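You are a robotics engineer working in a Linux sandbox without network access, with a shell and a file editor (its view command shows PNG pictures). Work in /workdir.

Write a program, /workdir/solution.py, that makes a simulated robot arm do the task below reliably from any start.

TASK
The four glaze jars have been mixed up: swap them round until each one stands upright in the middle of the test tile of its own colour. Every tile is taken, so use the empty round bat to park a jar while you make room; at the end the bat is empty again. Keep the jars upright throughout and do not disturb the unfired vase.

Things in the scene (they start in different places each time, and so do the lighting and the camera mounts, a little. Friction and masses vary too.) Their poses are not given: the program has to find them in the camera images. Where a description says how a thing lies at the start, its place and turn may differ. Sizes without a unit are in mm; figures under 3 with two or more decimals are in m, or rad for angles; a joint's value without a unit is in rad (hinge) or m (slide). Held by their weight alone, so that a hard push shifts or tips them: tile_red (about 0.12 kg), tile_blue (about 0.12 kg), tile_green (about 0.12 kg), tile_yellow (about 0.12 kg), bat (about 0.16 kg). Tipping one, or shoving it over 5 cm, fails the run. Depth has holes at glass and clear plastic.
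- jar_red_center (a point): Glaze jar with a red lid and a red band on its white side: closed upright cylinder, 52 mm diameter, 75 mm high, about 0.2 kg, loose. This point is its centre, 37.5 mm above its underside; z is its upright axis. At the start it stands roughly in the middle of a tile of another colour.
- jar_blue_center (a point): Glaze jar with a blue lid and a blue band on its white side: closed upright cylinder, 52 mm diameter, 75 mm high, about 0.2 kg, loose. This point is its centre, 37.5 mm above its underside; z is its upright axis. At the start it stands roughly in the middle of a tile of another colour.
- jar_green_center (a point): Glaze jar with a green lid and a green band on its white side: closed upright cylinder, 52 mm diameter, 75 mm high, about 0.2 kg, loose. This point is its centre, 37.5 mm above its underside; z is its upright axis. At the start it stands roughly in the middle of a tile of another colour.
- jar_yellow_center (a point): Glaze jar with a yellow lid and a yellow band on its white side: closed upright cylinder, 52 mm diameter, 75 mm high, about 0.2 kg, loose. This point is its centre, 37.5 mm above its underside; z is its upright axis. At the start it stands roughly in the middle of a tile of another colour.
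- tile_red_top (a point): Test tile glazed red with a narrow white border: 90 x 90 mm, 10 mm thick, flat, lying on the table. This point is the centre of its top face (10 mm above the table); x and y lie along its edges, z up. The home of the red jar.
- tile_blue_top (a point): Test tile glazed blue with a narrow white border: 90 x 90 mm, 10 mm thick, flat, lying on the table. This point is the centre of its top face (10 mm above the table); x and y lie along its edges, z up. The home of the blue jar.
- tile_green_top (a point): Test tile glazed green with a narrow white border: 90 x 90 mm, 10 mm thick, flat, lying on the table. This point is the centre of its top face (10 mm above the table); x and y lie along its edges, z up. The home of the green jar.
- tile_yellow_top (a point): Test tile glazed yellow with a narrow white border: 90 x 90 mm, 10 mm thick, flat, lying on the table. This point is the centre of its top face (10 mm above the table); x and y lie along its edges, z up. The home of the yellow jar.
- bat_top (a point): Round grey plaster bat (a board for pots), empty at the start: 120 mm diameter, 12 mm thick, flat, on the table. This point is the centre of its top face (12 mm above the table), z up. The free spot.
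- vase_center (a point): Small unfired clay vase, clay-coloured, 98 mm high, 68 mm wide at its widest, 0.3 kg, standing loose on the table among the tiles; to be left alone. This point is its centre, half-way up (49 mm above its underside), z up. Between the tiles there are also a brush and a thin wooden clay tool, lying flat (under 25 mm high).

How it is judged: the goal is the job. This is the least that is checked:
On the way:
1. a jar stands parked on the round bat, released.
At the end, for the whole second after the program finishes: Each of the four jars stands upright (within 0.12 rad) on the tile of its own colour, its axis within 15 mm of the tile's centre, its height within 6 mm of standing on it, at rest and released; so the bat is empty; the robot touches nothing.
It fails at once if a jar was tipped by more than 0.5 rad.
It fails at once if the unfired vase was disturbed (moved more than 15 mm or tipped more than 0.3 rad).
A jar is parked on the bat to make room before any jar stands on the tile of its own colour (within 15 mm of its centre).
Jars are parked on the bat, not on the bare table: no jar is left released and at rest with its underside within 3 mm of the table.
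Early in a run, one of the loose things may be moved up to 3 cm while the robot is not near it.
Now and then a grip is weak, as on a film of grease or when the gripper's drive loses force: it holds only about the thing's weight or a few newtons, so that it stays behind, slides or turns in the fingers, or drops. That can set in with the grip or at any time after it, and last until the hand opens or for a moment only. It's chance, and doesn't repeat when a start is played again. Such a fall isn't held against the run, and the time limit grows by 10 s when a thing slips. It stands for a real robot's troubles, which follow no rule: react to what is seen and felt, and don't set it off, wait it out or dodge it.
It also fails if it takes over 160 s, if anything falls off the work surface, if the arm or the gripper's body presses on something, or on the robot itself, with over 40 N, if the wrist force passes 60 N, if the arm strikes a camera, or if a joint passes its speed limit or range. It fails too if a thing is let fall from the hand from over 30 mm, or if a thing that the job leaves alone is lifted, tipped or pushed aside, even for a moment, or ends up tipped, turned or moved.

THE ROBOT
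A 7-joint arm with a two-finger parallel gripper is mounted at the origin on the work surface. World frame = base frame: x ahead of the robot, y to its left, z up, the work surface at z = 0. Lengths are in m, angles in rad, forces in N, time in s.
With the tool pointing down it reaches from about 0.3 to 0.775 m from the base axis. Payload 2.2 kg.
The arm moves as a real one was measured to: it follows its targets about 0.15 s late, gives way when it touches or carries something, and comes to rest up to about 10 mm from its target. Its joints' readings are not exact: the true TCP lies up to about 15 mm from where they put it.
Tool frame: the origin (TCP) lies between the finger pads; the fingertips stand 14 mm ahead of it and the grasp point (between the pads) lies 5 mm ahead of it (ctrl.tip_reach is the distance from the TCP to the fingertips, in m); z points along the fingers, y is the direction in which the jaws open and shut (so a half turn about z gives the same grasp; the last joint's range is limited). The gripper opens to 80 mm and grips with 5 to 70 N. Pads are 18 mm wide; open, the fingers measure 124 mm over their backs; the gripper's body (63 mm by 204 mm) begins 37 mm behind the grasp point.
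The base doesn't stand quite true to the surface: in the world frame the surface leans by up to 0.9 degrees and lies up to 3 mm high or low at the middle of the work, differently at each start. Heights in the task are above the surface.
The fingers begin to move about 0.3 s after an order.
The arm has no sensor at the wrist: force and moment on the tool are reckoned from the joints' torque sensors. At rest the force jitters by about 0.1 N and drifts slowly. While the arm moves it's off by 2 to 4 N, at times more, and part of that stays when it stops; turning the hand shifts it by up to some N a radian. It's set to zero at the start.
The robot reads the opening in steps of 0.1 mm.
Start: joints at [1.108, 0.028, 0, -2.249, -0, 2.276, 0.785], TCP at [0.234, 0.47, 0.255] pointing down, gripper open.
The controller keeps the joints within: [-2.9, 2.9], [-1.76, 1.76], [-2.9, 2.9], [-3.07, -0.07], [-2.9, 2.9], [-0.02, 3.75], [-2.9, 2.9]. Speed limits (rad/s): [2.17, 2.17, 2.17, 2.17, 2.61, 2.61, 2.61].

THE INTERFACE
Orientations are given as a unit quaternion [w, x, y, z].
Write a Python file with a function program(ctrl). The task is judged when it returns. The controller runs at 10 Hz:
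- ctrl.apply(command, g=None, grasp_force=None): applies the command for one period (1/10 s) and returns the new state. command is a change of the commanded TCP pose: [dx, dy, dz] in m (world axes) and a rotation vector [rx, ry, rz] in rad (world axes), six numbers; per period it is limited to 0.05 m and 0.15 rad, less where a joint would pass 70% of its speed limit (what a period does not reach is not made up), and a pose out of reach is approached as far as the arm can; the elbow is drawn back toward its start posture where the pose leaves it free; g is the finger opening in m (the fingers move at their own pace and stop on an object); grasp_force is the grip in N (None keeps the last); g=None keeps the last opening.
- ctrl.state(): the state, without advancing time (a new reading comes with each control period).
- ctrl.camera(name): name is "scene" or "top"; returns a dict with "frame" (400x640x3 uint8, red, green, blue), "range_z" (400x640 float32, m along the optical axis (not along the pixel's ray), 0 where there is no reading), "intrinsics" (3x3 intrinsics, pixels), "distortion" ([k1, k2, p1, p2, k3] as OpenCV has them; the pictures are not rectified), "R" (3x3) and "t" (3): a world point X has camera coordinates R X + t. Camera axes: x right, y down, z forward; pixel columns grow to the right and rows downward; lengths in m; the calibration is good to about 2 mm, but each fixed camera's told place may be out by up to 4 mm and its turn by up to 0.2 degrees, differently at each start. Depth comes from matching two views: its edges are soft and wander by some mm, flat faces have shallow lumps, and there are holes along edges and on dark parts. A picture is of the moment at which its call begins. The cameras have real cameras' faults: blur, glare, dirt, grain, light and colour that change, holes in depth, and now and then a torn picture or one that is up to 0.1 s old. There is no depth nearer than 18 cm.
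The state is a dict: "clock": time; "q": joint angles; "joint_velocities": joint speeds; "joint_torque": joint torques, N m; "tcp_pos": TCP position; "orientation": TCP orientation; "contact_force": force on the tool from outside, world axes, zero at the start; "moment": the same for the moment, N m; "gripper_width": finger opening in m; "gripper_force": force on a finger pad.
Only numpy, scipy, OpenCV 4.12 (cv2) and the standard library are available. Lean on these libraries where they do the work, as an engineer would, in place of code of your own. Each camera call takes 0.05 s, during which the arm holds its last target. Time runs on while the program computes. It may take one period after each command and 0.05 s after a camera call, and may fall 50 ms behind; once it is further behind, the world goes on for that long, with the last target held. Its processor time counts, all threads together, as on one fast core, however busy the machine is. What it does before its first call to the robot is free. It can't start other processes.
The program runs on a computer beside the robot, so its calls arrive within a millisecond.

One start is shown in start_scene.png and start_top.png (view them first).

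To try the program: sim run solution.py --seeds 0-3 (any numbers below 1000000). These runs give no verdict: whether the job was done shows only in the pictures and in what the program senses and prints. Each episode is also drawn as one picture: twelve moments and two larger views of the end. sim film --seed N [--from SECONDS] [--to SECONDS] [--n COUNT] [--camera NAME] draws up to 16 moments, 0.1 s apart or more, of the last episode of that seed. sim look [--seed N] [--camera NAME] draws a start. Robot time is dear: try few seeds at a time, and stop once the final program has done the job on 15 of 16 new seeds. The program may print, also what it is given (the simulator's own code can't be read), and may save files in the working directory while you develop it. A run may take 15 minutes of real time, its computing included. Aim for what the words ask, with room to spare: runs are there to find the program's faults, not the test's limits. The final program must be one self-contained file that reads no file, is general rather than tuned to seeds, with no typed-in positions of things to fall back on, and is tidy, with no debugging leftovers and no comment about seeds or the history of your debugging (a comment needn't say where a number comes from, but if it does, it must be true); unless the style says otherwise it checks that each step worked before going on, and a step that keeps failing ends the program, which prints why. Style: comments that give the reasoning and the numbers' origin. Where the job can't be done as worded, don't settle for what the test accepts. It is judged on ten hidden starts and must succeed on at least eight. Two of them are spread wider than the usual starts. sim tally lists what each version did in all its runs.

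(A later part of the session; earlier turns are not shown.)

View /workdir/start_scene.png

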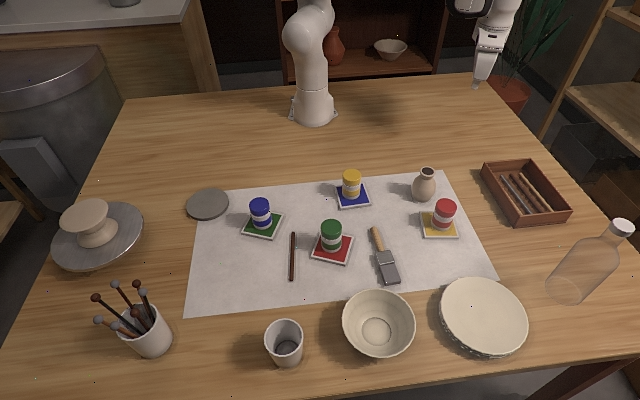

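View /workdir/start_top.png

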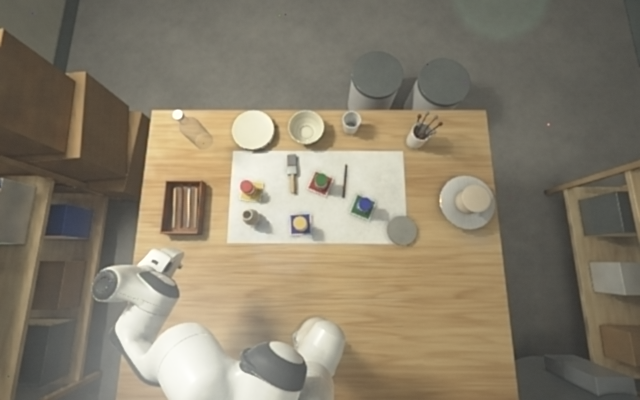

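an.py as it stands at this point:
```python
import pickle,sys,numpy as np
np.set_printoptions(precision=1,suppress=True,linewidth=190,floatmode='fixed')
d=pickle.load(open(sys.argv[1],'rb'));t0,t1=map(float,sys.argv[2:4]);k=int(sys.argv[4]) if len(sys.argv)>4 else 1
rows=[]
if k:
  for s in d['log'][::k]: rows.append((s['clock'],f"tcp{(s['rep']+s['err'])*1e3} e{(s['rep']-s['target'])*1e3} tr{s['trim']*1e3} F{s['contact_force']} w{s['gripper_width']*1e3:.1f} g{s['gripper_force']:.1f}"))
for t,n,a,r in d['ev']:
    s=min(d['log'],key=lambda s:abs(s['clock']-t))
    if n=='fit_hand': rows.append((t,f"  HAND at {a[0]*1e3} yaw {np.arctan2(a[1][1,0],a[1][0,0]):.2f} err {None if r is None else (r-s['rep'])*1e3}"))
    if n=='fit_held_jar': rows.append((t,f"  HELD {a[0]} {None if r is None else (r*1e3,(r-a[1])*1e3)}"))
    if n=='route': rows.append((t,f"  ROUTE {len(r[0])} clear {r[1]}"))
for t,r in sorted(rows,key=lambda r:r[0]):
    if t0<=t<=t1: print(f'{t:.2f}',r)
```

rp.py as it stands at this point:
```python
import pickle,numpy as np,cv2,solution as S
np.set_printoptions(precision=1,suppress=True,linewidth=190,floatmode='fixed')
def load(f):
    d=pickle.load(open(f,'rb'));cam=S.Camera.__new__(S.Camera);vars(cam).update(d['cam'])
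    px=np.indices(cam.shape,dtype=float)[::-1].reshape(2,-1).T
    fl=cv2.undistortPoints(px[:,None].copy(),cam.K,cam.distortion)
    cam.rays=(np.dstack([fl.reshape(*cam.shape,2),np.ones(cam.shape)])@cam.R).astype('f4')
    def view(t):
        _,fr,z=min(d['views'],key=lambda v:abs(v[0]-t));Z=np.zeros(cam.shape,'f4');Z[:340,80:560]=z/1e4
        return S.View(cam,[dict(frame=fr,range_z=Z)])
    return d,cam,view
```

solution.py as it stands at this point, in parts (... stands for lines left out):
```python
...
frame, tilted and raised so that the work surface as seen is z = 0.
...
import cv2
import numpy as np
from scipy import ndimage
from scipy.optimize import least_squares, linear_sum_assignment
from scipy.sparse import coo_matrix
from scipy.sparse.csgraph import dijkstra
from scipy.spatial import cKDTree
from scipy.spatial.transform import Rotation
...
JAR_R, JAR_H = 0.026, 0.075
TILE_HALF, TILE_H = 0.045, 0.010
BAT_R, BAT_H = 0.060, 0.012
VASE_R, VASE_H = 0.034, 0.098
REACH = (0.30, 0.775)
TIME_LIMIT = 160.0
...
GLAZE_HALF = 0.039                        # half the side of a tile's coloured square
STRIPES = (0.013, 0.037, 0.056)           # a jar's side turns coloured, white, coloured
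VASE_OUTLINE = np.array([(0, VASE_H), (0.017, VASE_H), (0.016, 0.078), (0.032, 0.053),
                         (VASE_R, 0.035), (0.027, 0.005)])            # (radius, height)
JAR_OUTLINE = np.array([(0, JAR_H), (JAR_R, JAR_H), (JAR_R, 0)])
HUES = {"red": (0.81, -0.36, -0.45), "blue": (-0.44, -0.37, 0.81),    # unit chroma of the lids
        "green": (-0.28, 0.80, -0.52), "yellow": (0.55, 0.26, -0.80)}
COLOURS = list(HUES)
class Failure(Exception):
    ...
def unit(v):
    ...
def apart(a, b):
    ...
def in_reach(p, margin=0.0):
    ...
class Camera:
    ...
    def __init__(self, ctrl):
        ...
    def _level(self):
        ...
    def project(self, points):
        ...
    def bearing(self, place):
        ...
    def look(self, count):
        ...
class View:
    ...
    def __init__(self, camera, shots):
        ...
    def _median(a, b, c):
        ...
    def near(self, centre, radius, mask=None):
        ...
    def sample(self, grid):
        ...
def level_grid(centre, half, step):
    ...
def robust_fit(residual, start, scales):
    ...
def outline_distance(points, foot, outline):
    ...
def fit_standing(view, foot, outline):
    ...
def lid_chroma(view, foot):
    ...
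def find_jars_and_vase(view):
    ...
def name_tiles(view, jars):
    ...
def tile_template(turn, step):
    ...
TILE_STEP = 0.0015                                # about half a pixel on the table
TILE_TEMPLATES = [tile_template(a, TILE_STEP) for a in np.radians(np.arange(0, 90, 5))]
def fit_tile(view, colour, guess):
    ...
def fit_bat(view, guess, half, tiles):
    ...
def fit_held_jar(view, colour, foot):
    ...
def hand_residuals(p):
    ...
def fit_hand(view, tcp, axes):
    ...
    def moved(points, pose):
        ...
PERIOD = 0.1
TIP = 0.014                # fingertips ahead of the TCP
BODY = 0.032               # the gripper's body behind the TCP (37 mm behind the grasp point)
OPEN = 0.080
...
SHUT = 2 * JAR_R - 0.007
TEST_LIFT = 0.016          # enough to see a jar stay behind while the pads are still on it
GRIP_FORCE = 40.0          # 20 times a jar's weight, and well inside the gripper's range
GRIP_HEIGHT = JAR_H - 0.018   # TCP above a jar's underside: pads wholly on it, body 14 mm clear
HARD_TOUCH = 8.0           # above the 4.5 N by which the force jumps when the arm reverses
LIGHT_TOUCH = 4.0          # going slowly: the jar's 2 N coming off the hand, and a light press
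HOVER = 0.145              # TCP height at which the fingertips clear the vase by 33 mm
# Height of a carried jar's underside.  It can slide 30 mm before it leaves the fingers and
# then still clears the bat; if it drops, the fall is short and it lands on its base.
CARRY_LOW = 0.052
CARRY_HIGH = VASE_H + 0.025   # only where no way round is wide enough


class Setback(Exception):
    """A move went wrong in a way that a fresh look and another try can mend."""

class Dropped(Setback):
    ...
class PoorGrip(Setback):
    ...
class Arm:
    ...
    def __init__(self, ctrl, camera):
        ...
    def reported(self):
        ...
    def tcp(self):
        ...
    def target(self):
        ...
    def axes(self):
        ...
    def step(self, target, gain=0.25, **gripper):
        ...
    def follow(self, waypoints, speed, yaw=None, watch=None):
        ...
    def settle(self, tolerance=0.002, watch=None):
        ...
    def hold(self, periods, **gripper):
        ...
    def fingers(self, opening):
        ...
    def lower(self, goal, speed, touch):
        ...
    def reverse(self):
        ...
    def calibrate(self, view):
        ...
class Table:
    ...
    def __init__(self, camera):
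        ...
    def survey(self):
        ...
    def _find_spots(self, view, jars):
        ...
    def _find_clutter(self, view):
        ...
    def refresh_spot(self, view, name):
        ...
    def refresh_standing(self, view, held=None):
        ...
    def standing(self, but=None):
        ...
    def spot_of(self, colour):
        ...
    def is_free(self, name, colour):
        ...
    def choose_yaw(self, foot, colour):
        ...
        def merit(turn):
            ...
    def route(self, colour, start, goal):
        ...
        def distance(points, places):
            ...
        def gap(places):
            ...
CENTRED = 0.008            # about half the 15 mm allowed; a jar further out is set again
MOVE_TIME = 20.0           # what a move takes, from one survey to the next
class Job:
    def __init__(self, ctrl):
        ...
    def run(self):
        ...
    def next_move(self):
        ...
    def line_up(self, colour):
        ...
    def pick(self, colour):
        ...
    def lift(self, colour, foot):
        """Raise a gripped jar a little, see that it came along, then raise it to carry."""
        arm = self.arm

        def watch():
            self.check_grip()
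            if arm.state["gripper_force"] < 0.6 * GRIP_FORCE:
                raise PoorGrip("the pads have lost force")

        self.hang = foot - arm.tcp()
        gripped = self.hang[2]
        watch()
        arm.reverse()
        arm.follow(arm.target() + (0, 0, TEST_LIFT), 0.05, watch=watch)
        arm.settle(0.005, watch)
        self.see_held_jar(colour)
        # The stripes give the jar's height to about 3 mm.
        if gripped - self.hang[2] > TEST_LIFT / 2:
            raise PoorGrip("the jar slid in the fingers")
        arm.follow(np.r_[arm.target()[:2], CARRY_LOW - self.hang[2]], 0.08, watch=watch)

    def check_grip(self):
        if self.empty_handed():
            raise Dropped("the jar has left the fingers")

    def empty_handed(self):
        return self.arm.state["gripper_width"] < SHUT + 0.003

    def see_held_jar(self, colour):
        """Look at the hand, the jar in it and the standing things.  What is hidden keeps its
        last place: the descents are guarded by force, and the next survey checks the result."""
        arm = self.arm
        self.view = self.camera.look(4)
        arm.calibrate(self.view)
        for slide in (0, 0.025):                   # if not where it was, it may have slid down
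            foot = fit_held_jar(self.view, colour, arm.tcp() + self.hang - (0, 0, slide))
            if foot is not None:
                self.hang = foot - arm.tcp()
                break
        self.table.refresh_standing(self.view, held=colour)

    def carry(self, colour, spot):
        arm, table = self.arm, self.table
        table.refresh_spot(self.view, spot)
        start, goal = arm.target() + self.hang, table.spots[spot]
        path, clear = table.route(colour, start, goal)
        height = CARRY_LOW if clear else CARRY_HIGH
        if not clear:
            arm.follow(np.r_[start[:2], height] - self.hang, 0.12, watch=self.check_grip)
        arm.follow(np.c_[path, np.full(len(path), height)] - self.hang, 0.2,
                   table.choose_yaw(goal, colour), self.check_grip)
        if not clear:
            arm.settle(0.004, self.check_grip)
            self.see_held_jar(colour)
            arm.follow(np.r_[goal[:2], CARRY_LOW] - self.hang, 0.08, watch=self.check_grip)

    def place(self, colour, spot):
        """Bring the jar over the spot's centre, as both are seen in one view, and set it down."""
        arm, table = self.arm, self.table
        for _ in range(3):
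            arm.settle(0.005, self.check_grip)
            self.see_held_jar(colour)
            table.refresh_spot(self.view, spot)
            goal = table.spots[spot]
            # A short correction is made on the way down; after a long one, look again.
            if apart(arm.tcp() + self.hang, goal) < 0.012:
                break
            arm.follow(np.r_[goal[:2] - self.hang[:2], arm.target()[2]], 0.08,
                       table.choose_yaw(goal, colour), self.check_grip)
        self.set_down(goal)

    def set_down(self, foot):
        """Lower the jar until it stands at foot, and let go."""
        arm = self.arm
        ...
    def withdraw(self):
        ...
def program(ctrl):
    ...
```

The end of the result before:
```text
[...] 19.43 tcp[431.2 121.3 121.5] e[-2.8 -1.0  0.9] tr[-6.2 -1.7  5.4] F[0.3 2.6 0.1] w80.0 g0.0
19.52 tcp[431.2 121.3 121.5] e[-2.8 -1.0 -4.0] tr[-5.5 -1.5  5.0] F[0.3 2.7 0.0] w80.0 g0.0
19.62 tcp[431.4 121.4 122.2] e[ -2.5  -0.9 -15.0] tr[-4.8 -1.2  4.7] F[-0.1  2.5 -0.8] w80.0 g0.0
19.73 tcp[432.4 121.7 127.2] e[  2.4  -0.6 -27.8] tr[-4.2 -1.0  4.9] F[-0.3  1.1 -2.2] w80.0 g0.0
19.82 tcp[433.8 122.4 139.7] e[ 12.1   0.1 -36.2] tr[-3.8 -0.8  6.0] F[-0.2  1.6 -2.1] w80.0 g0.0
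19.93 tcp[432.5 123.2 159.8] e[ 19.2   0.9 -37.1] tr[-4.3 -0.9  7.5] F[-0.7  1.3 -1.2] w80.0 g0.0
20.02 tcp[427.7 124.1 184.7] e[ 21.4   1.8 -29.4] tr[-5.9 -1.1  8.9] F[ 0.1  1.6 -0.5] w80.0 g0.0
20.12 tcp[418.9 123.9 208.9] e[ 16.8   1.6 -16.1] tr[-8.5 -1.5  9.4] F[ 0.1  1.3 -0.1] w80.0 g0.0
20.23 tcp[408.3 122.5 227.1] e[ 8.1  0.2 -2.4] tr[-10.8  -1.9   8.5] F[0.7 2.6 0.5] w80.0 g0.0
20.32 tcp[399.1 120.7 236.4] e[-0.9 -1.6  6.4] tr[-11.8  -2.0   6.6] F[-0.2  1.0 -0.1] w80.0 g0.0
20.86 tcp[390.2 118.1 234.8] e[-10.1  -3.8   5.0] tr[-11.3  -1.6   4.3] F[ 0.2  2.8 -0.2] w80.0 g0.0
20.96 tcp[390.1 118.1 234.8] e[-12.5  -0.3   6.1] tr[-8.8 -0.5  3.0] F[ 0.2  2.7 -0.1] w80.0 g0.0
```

```bash
cd /workdir; cat > inj.py <<'E'


_prog2=program
def program(ctrl):
    n=[0,0]; c0=Job.carry; l0=Job.lift; s0=Job.set_down; spoof=[0]; todo=[]
    class X:
        def fix(s,r): return dict(r,gripper_force=40.) if spoof[0] else r
        def state(s): return s.fix(ctrl.state())
        def camera(s,k): return ctrl.camera(k)
        def apply(s,c,**k):
            if todo:
                t=todo.pop(0)
                if t is not None: k=dict(k,g=t)
            return s.fix(ctrl.apply(c,**k))
    def carry(s,*a):
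        n[0]+=1
        if n[0]==2: todo.extend([None]*9+[.056,None,None,SHUT])
        return c0(s,*a)
    def lift(s,*a):
        n[1]+=1
        if n[1]==4: spoof[0]=1; todo.append(.0535)
        try: return l0(s,*a)
        finally: spoof[0]=0
    Job.carry=carry; Job.lift=lift
    _prog2(X())
E
cat dev.py inj.py > devi.py; sim run devi.py --seeds 1; sim run dev.py --seeds 14-16 | grep -v "DBG True"
```

```text
seed 1: ran (34.88 s, 1.13 s of it while the program computed)
  peaks (forces smoothed over 0.04 s; joint_speed as a share of its limit): {'wrist_N': 4.82, 'joint_speed': 0.44}
  printed:
      0.8 s: blue jar to the bat
    DBG True [-0.4  0.  -0.9] [ -0.    0.7 -55.5]
     18.9 s: green jar to the green tile
             setback: the jar has left the fingers
    Stopped: the four jars are not all seen standing; one may have fallen over.
    log data/r0988030.pkl
seed 1 drawn, picture: /workdir/pics/film_22_1.png
1 run
seed 14: ran (120.56 s, 2.86 s of it while the program computed)
  peaks (forces smoothed over 0.04 s; joint_speed as a share of its limit): {'wrist_N': 5.45, 'joint_speed': 0.57}
  printed:
      0.8 s: yellow jar to the bat
     20.5 s: blue jar to the blue tile
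     39.7 s: yellow jar to the yellow tile
     58.4 s: green jar to the bat
     76.5 s: red jar to the red tile
     97.9 s: green jar to the green tile
    Done. Jars seen off their tiles' centres by: red 3 mm, blue 2 mm, green 2 mm, yellow 3 mm
    log data/r0762541.pkl
seed 15: ran (116.73 s, 2.83 s of it while the program computed)
  peaks (forces smoothed over 0.04 s; joint_speed as a share of its limit): {'wrist_N': 5.95, 'joint_speed': 0.49}
  printed:
      0.8 s: blue jar to the bat
     20.1 s: yellow jar to the yellow tile
     38.3 s: blue jar to the blue tile
     55.3 s: red jar to the bat
     75.3 s: green jar to the green tile
     97.6 s: red jar to the red tile
    Done. Jars seen off their tiles' centres by: red 1 mm, blue 2 mm, green 3 mm, yellow 1 mm
    log data/r0939616.pkl
seed 16: ran (125.53 s, 3.03 s of it while the program computed)
  peaks (forces smoothed over 0.04 s; joint_speed as a share of its limit): {'wrist_N': 5.64, 'joint_speed': 0.55}
  printed:
      0.8 s: yellow jar to the bat
     21.9 s: blue jar to the blue tile
     45.4 s: yellow jar to the yellow tile
     63.8 s: red jar to the bat
     82.5 s: green jar to the green tile
    103.8 s: red jar to the red tile
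    Done. Jars seen off their tiles' centres by: red 1 mm, blue 2 mm, green 1 mm, yellow 0 mm
    log data/r0774749.pkl
seed 14 drawn, picture: /workdir/pics/film_25_14.png
seed 15 drawn, picture: /workdir/pics/film_25_15.png
seed 16 drawn, picture: /workdir/pics/film_25_16.png
3 run
```

```bash
cd /workdir; python3 an.py data/r0988030.pkl 28.5 31.5; sim film --seed 1 --from 29.3 --to 30.8 --n 16
```

View /workdir/pics/film_22_1.png

```text
28.56 tcp[ 591.1 -307.6  103.0] e[ 2.6 -1.2 -4.0] tr[-5.4  1.3  6.8] F[-1.6 -0.2 -3.2] w51.6 g39.6
28.66 tcp[ 590.3 -307.3  106.6] e[ 1.8 -0.8 -1.5] tr[-6.1  1.5  6.7] F[-1.2 -0.2 -3.4] w51.6 g39.6
28.76 tcp[ 589.3 -306.8  108.6] e[ 0.7 -0.3  0.3] tr[-6.5  1.7  6.5] F[-1.0 -0.2 -3.6] w51.6 g39.6
28.76   ROUTE 56 clear True
28.86 tcp[ 588.2 -306.3  108.7] e[-0.1 -0.1  0.4] tr[-6.7  1.8  6.2] F[-1.0  0.2 -3.1] w51.6 g39.6
28.96 tcp[ 587.3 -305.7  108.0] e[ 0.8 -1.8 -0.3] tr[-6.6  1.8  6.1] F[ 0.0  0.1 -3.3] w51.6 g39.6
29.06 tcp[ 586.2 -304.6  107.1] e[ 4.3 -6.4 -1.2] tr[-6.3  1.6  6.2] F[ 0.5 -0.1 -2.3] w51.6 g39.6
29.16 tcp[ 583.7 -301.2  106.2] e[  9.7 -12.8  -2.1] tr[-6.0  1.5  6.5] F[ 0.4 -0.1 -2.2] w51.6 g39.6
29.26 tcp[ 578.3 -294.3  105.5] e[ 15.8 -18.4  -2.7] tr[-5.9  1.5  7.0] F[-0.5 -1.1 -1.7] w51.6 g39.6
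29.36 tcp[ 569.6 -283.7  105.4] e[ 20.6 -22.0  -2.9] tr[-6.0  1.8  7.7] F[ 0.0 -1.8 -1.5] w51.6 g39.6
29.46 tcp[ 558.5 -270.5  105.8] e[ 23.6 -22.8  -2.5] tr[-6.3  2.2  8.4] F[ 0.2 -1.2 -1.5] w51.6 g39.6
29.56 tcp[ 545.1 -255.3  106.3] e[ 24.8 -21.2  -2.0] tr[-7.0  2.6  9.0] F[ 0.2 -0.1 -1.4] w51.6 g39.6
29.66 tcp[ 530.1 -240.0  107.0] e[ 25.4 -18.3  -1.3] tr[-7.8  2.8  9.5] F[ 0.2 -0.3 -2.1] w51.6 g39.6
29.76 tcp[ 513.6 -226.0  107.7] e[ 26.0 -14.4  -0.6] tr[-8.4  2.5  9.8] F[-1.0 -0.3 -2.1] w51.6 g39.6
29.86 tcp[ 495.7 -214.5  108.1] e[ 26.6 -10.0  -0.2] tr[-8.7  2.0 10.0] F[ 0.5 -0.5 -1.6] w51.6 g39.6
29.96 tcp[ 476.6 -206.0  108.3] e[26.3 -8.0  0.0] tr[-8.6  1.5 10.0] F[ 0.2  0.6 -1.9] w51.6 g39.6
30.06 tcp[ 457.1 -200.1  108.8] e[ 24.9 -10.6   0.5] tr[-8.1  1.0 10.0] F[-1.4 -0.7  0.5] w55.2 g0.0
30.16 tcp[ 438.3 -194.0  109.8] e[ 22.8 -15.2   1.5] tr[-7.5  0.7  9.9] F[-1.0  0.0  0.3] w55.9 g0.0
30.26 tcp[ 420.7 -185.3  110.2] e[ 20.5 -19.2   1.9] tr[-6.8  0.8  9.5] F[-0.6 -0.3 -0.0] w55.9 g0.0
30.36 tcp[ 404.6 -173.7  109.9] e[ 18.2 -22.0   1.6] tr[-6.0  1.1  9.0] F[-0.2  0.1  0.7] w49.8 g0.0
30.46 tcp[ 390.4 -159.7  109.3] e[ 17.2 -22.8   1.0] tr[-5.2  1.4  8.6] F[-0.8 -0.3 -0.6] w45.6 g0.0
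30.56 tcp[ 377.8 -144.0  108.8] e[ 4.6 -7.2  0.4] tr[-4.4  1.6  8.4] F[-2.4  0.3 -0.4] w45.1 g0.0
30.66 tcp[ 370.5 -134.0  110.3] e[-2.7  2.8  1.0] tr[-3.9  1.5  8.3] F[-2.3  1.4 -0.5] w45.1 g0.0
30.76 tcp[ 369.3 -132.8  113.4] e[-3.9  4.0  2.0] tr[-3.3  0.8  7.8] F[-1.9  1.2 -1.1] w45.1 g0.0
30.86 tcp[ 370.2 -133.2  115.5] e[-2.9  3.6  1.3] tr[-2.3 -0.2  6.6] F[-1.4  0.4 -0.4] w45.1 g0.0
30.96 tcp[ 370.6 -133.3  116.2] e[-2.6  3.5 -0.7] tr[-1.6 -1.1  5.4] F[-1.7  0.4 -0.9] w45.1 g0.0
31.06 tcp[ 371.3 -133.8  116.9] e[-1.9  3.0 -2.0] tr[-0.9 -2.0  4.5] F[-2.2  0.4 -1.4] w45.1 g0.0
31.16 tcp[ 372.4 -134.6  118.1] e[-0.8  2.2 -1.8] tr[-0.4 -2.7  4.1] F[-2.8  0.8 -1.1] w45.1 g0.0
31.26 tcp[ 373.3 -135.5  119.1] e[ 0.2  1.4 -0.9] tr[-0.3 -3.3  4.1] F[-3.0  0.4 -0.5] w45.1 g0.0
31.36 tcp[ 373.7 -136.1  119.5] e[ 0.5  0.7 -0.5] tr[-0.3 -3.6  4.2] F[-3.0  0.1 -0.9] w45.1 g0.0
31.46 tcp[ 373.7 -136.5  119.6] e[ 0.5  0.3 -1.0] tr[-0.3 -3.6  4.2] F[-2.9  0.2 -0.5] w45.1 g0.0
picture: /workdir/pics/part_2_1.png
```

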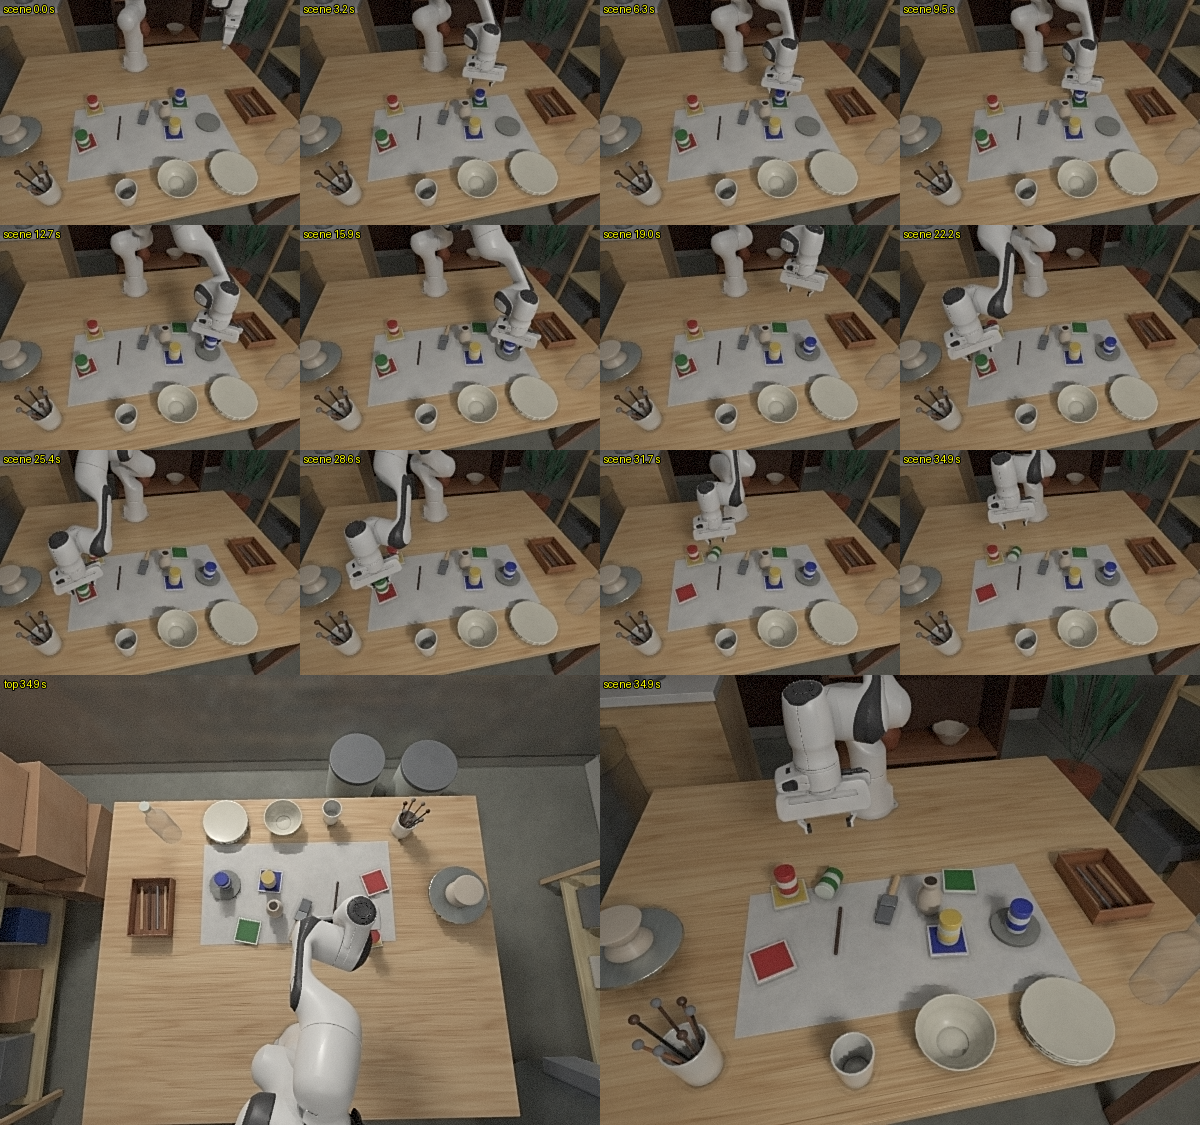

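```bash
cd /workdir; python3 - <<'E'
s=open('solution.py').read()
def rep(a,b):
    global s
    assert s.count(a)==1,(s.count(a),a)
    s=s.replace(a,b)
def between(a,b,new):
    global s
    i=s.index(a);j=s.index(b,i);s=s[:i]+new+s[j:]
between("        arm = self.arm\n\n        def watch():","        self.hang = foot - arm.tcp()\n        gripped","        arm, watch = self.arm, self.check_firm\n")
rep('''    def empty_handed(self):''','''    def check_firm(self):
        self.check_grip()
        # A sound grip reads within 1 N of the order; weak ones read 15 N or less.
        if self.arm.state["gripper_force"] < 0.6 * GRIP_FORCE:
            raise PoorGrip("the pads have lost force")

    def empty_handed(self):''')
between("    def carry(self","    def place(",'''    def carry(self, colour, spot):
        """Take the jar to above a spot.  A jar that falls while moving fast topples, so if
        the grip weakens the arm stops at once, looks, and goes on slowly and lower."""
        try:
            self.travel(colour, spot, CARRY_LOW, 0.16, self.check_firm)
        except PoorGrip as poor:
            print(f"         slowing down: {poor}")
            self.arm.settle(0.005, self.check_grip)
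            self.see_held_jar(colour)
            # 32 mm still clears the brush (under 25 mm).
            self.travel(colour, spot, 0.032, 0.07, self.check_grip)

    def travel(self, colour, spot, low, speed, watch):
        arm, table = self.arm, self.table
        table.refresh_spot(self.view, spot)
        start, goal = arm.target() + self.hang, table.spots[spot]
        path, clear = table.route(colour, start, goal)
        height = low if clear else CARRY_HIGH
        if height > start[2] + 0.008:
            arm.follow(np.r_[start[:2], height] - self.hang, 0.08, watch=watch)
        arm.follow(np.c_[path, np.full(len(path), height)] - self.hang, speed,
                   table.choose_yaw(goal, colour), watch)
        if not clear:
            arm.settle(0.004, watch)
            self.see_held_jar(colour)
            arm.follow(np.r_[goal[:2], low] - self.hang, 0.08, watch=watch)

''')
between("# Height of a carried jar's","CARRY_LOW =","""# Height of a carried jar's underside.  It can slide 30 mm before it leaves the fingers and
# then still clears the bat; if it drops, the fall is short.
""")
open('solution.py','w').write(s)
i=open('inj.py').read()
i=i.replace("gripper_force=40.) if spoof[0]","gripper_force=spoof[0]) if spoof[0]").replace("spoof[0]=1;","spoof[0]=40;")
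i=i.replace("if t is not None: k=dict(k,g=t)","if t=='w': spoof[0]=10\n                elif t is not None: k=dict(k,g=t)")
i=i.replace("[None]*9+[.056,None,None,SHUT])\n        return c0(s,*a)","[None]*14+['w',None,.0545,None,None,SHUT])\n        if n[0]==5: todo.extend([None]*12+['w'])\n        try: return c0(s,*a)\n        finally: spoof[0]=0")
open('inj.py','w').write(i)
E
cat solution.py devtail.py > dev.py; cat dev.py inj.py > devi.py; sim run devi.py --seeds 1
```

```text
seed 1: ran (35.88 s, 1.13 s of it while the program computed)
  peaks (forces smoothed over 0.04 s; joint_speed as a share of its limit): {'wrist_N': 5.58, 'joint_speed': 0.44}
  printed:
      0.8 s: blue jar to the bat
    DBG True [-0.3  0.1 -0.8] [  0.1   1.9 -55.5]
     19.2 s: green jar to the green tile
             slowing down: the pads have lost force
             setback: the jar has left the fingers
    Stopped: the four jars are not all seen standing; one may have fallen over.
    log data/r0988030.pkl
seed 1 drawn, picture: /workdir/pics/film_26_1.png
1 run
```

```bash
cd /workdir; python3 an.py data/r0988030.pkl 30 32.5; sim film --seed 1 --from 30.6 --to 32.1 --n 16; cat > z.py <<'E'
from rp import *
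d,cam,view=load('data/r0988030.pkl');cv2.imwrite('m.png',cv2.resize(d['views'][-1][1][100:300,150:450,::-1],None,fx=3,fy=3))
E
python3 z.py
```

View /workdir/m.png

View /workdir/pics/part_3_1.png

```text
30.01 tcp[ 529.4 -240.5  108.0] e[ 18.5 -14.5  -0.3] tr[-7.2  2.3  9.1] F[-0.3 -1.1 -0.6] w51.6 g39.6
30.11 tcp[ 516.5 -229.6  108.3] e[ 18.6 -12.8  -0.0] tr[-7.4  2.0  9.1] F[-1.4 -0.2 -1.3] w51.6 g39.6
30.21 tcp[ 503.1 -219.9  108.3] e[ 19.3 -10.6   0.1] tr[-7.3  1.6  9.1] F[ 0.3  0.9 -3.0] w51.6 g39.6
30.31 tcp[ 489.1 -211.8  108.2] e[20.1 -8.1 -0.0] tr[-6.9  1.2  9.1] F[-1.7  0.3 -2.0] w51.6 g39.6
30.41 tcp[ 474.4 -205.5  108.1] e[20.6 -6.9 -0.1] tr[-6.5  0.9  9.1] F[ 0.5  0.4 -2.2] w51.6 g39.6
30.51 tcp[ 459.5 -200.3  108.1] e[20.3 -8.0 -0.2] tr[-6.0  0.7  9.2] F[-0.1  0.2 -1.8] w51.6 g10.0
30.61 tcp[ 444.8 -195.3  108.1] e[ 5.6 -3.0 -0.2] tr[-5.5  0.5  9.2] F[-1.4  0.1 -1.9] w51.6 g10.0
30.71 tcp[ 435.7 -191.5  109.7] e[-3.5  0.8  1.4] tr[-5.1  0.4  9.2] F[-2.0  1.1 -2.2] w51.6 g10.0
30.81 tcp[ 433.9 -190.7  112.3] e[-5.3  1.6  4.0] tr[-4.2  0.2  8.9] F[-1.3  0.2 -1.7] w51.6 g10.0
30.91 tcp[ 434.5 -191.0  113.3] e[-4.7  1.3  5.1] tr[-2.9 -0.2  7.9] F[-0.7  0.1 -2.7] w51.6 g10.0
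31.01 tcp[ 435.0 -191.2  113.5] e[-4.3  1.1  5.3] tr[-1.7 -0.5  6.6] F[-1.2  0.1 -0.8] w54.0 g10.0
31.11 tcp[ 435.3 -191.4  113.7] e[-3.9  0.9  5.4] tr[-0.7 -0.8  5.3] F[-1.6  0.2 -1.0] w54.4 g10.0
31.21 tcp[ 435.6 -191.5  113.8] e[-3.7  0.8  5.5] tr[ 0.3 -1.0  3.9] F[-1.9  0.3 -0.9] w54.5 g10.0
31.31 tcp[ 435.8 -191.6  113.9] e[-3.5  0.7  5.6] tr[ 1.2 -1.2  2.6] F[-2.1 -0.2 -0.9] w48.4 g10.0
31.41 tcp[ 435.9 -191.7  113.9] e[-3.3  0.6  5.6] tr[ 2.1 -1.4  1.2] F[-2.0 -0.2 -0.6] w45.4 g10.0
31.51 tcp[ 436.1 -191.7  113.3] e[-3.2  0.6  4.9] tr[ 2.9 -1.5 -0.3] F[-2.2 -0.5 -0.3] w45.1 g0.0
31.61 tcp[ 436.2 -191.7  112.0] e[-3.0  0.6  2.7] tr[ 3.7 -1.7 -1.5] F[-3.1  0.0  0.7] w45.1 g0.0
31.71 tcp[ 436.8 -191.8  110.9] e[-2.5  0.5 -0.5] tr[ 4.5 -1.9 -2.5] F[-3.1  0.4  0.0] w45.1 g0.0
31.81 tcp[ 437.9 -192.1  110.8] e[-1.3  0.2 -3.3] tr[ 5.1 -2.0 -3.0] F[-3.8  0.5 -0.2] w45.1 g0.0
31.91 tcp[ 439.5 -192.7  111.9] e[ 0.2 -0.4 -5.0] tr[ 5.4 -2.0 -3.1] F[-3.4  1.1 -0.7] w45.1 g0.0
32.01 tcp[ 441.1 -193.4  113.1] e[ 1.9 -1.1 -5.8] tr[ 5.4 -1.9 -2.8] F[-2.7  1.3 -0.4] w45.1 g0.0
32.11 tcp[ 442.4 -193.9  114.0] e[ 3.1 -1.6 -5.9] tr[ 4.9 -1.7 -2.2] F[-3.0  0.7 -0.8] w45.1 g0.0
32.21 tcp[ 443.0 -194.1  114.5] e[ 3.8 -1.8 -5.5] tr[ 4.1 -1.3 -1.3] F[-3.5  0.6 -0.7] w45.1 g0.0
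32.31 tcp[ 443.1 -194.1  114.5] e[ 3.9 -1.8 -5.5] tr[ 3.2 -0.8 -0.0] F[-3.4  0.5 -0.7] w45.1 g0.0
32.41 tcp[ 443.2 -194.0  114.6] e[ 4.0 -1.7 -6.0] tr[ 3.2 -0.8 -0.0] F[-3.4  0.7 -0.6] w45.1 g0.0
picture: /workdir/pics/part_3_1.png
```

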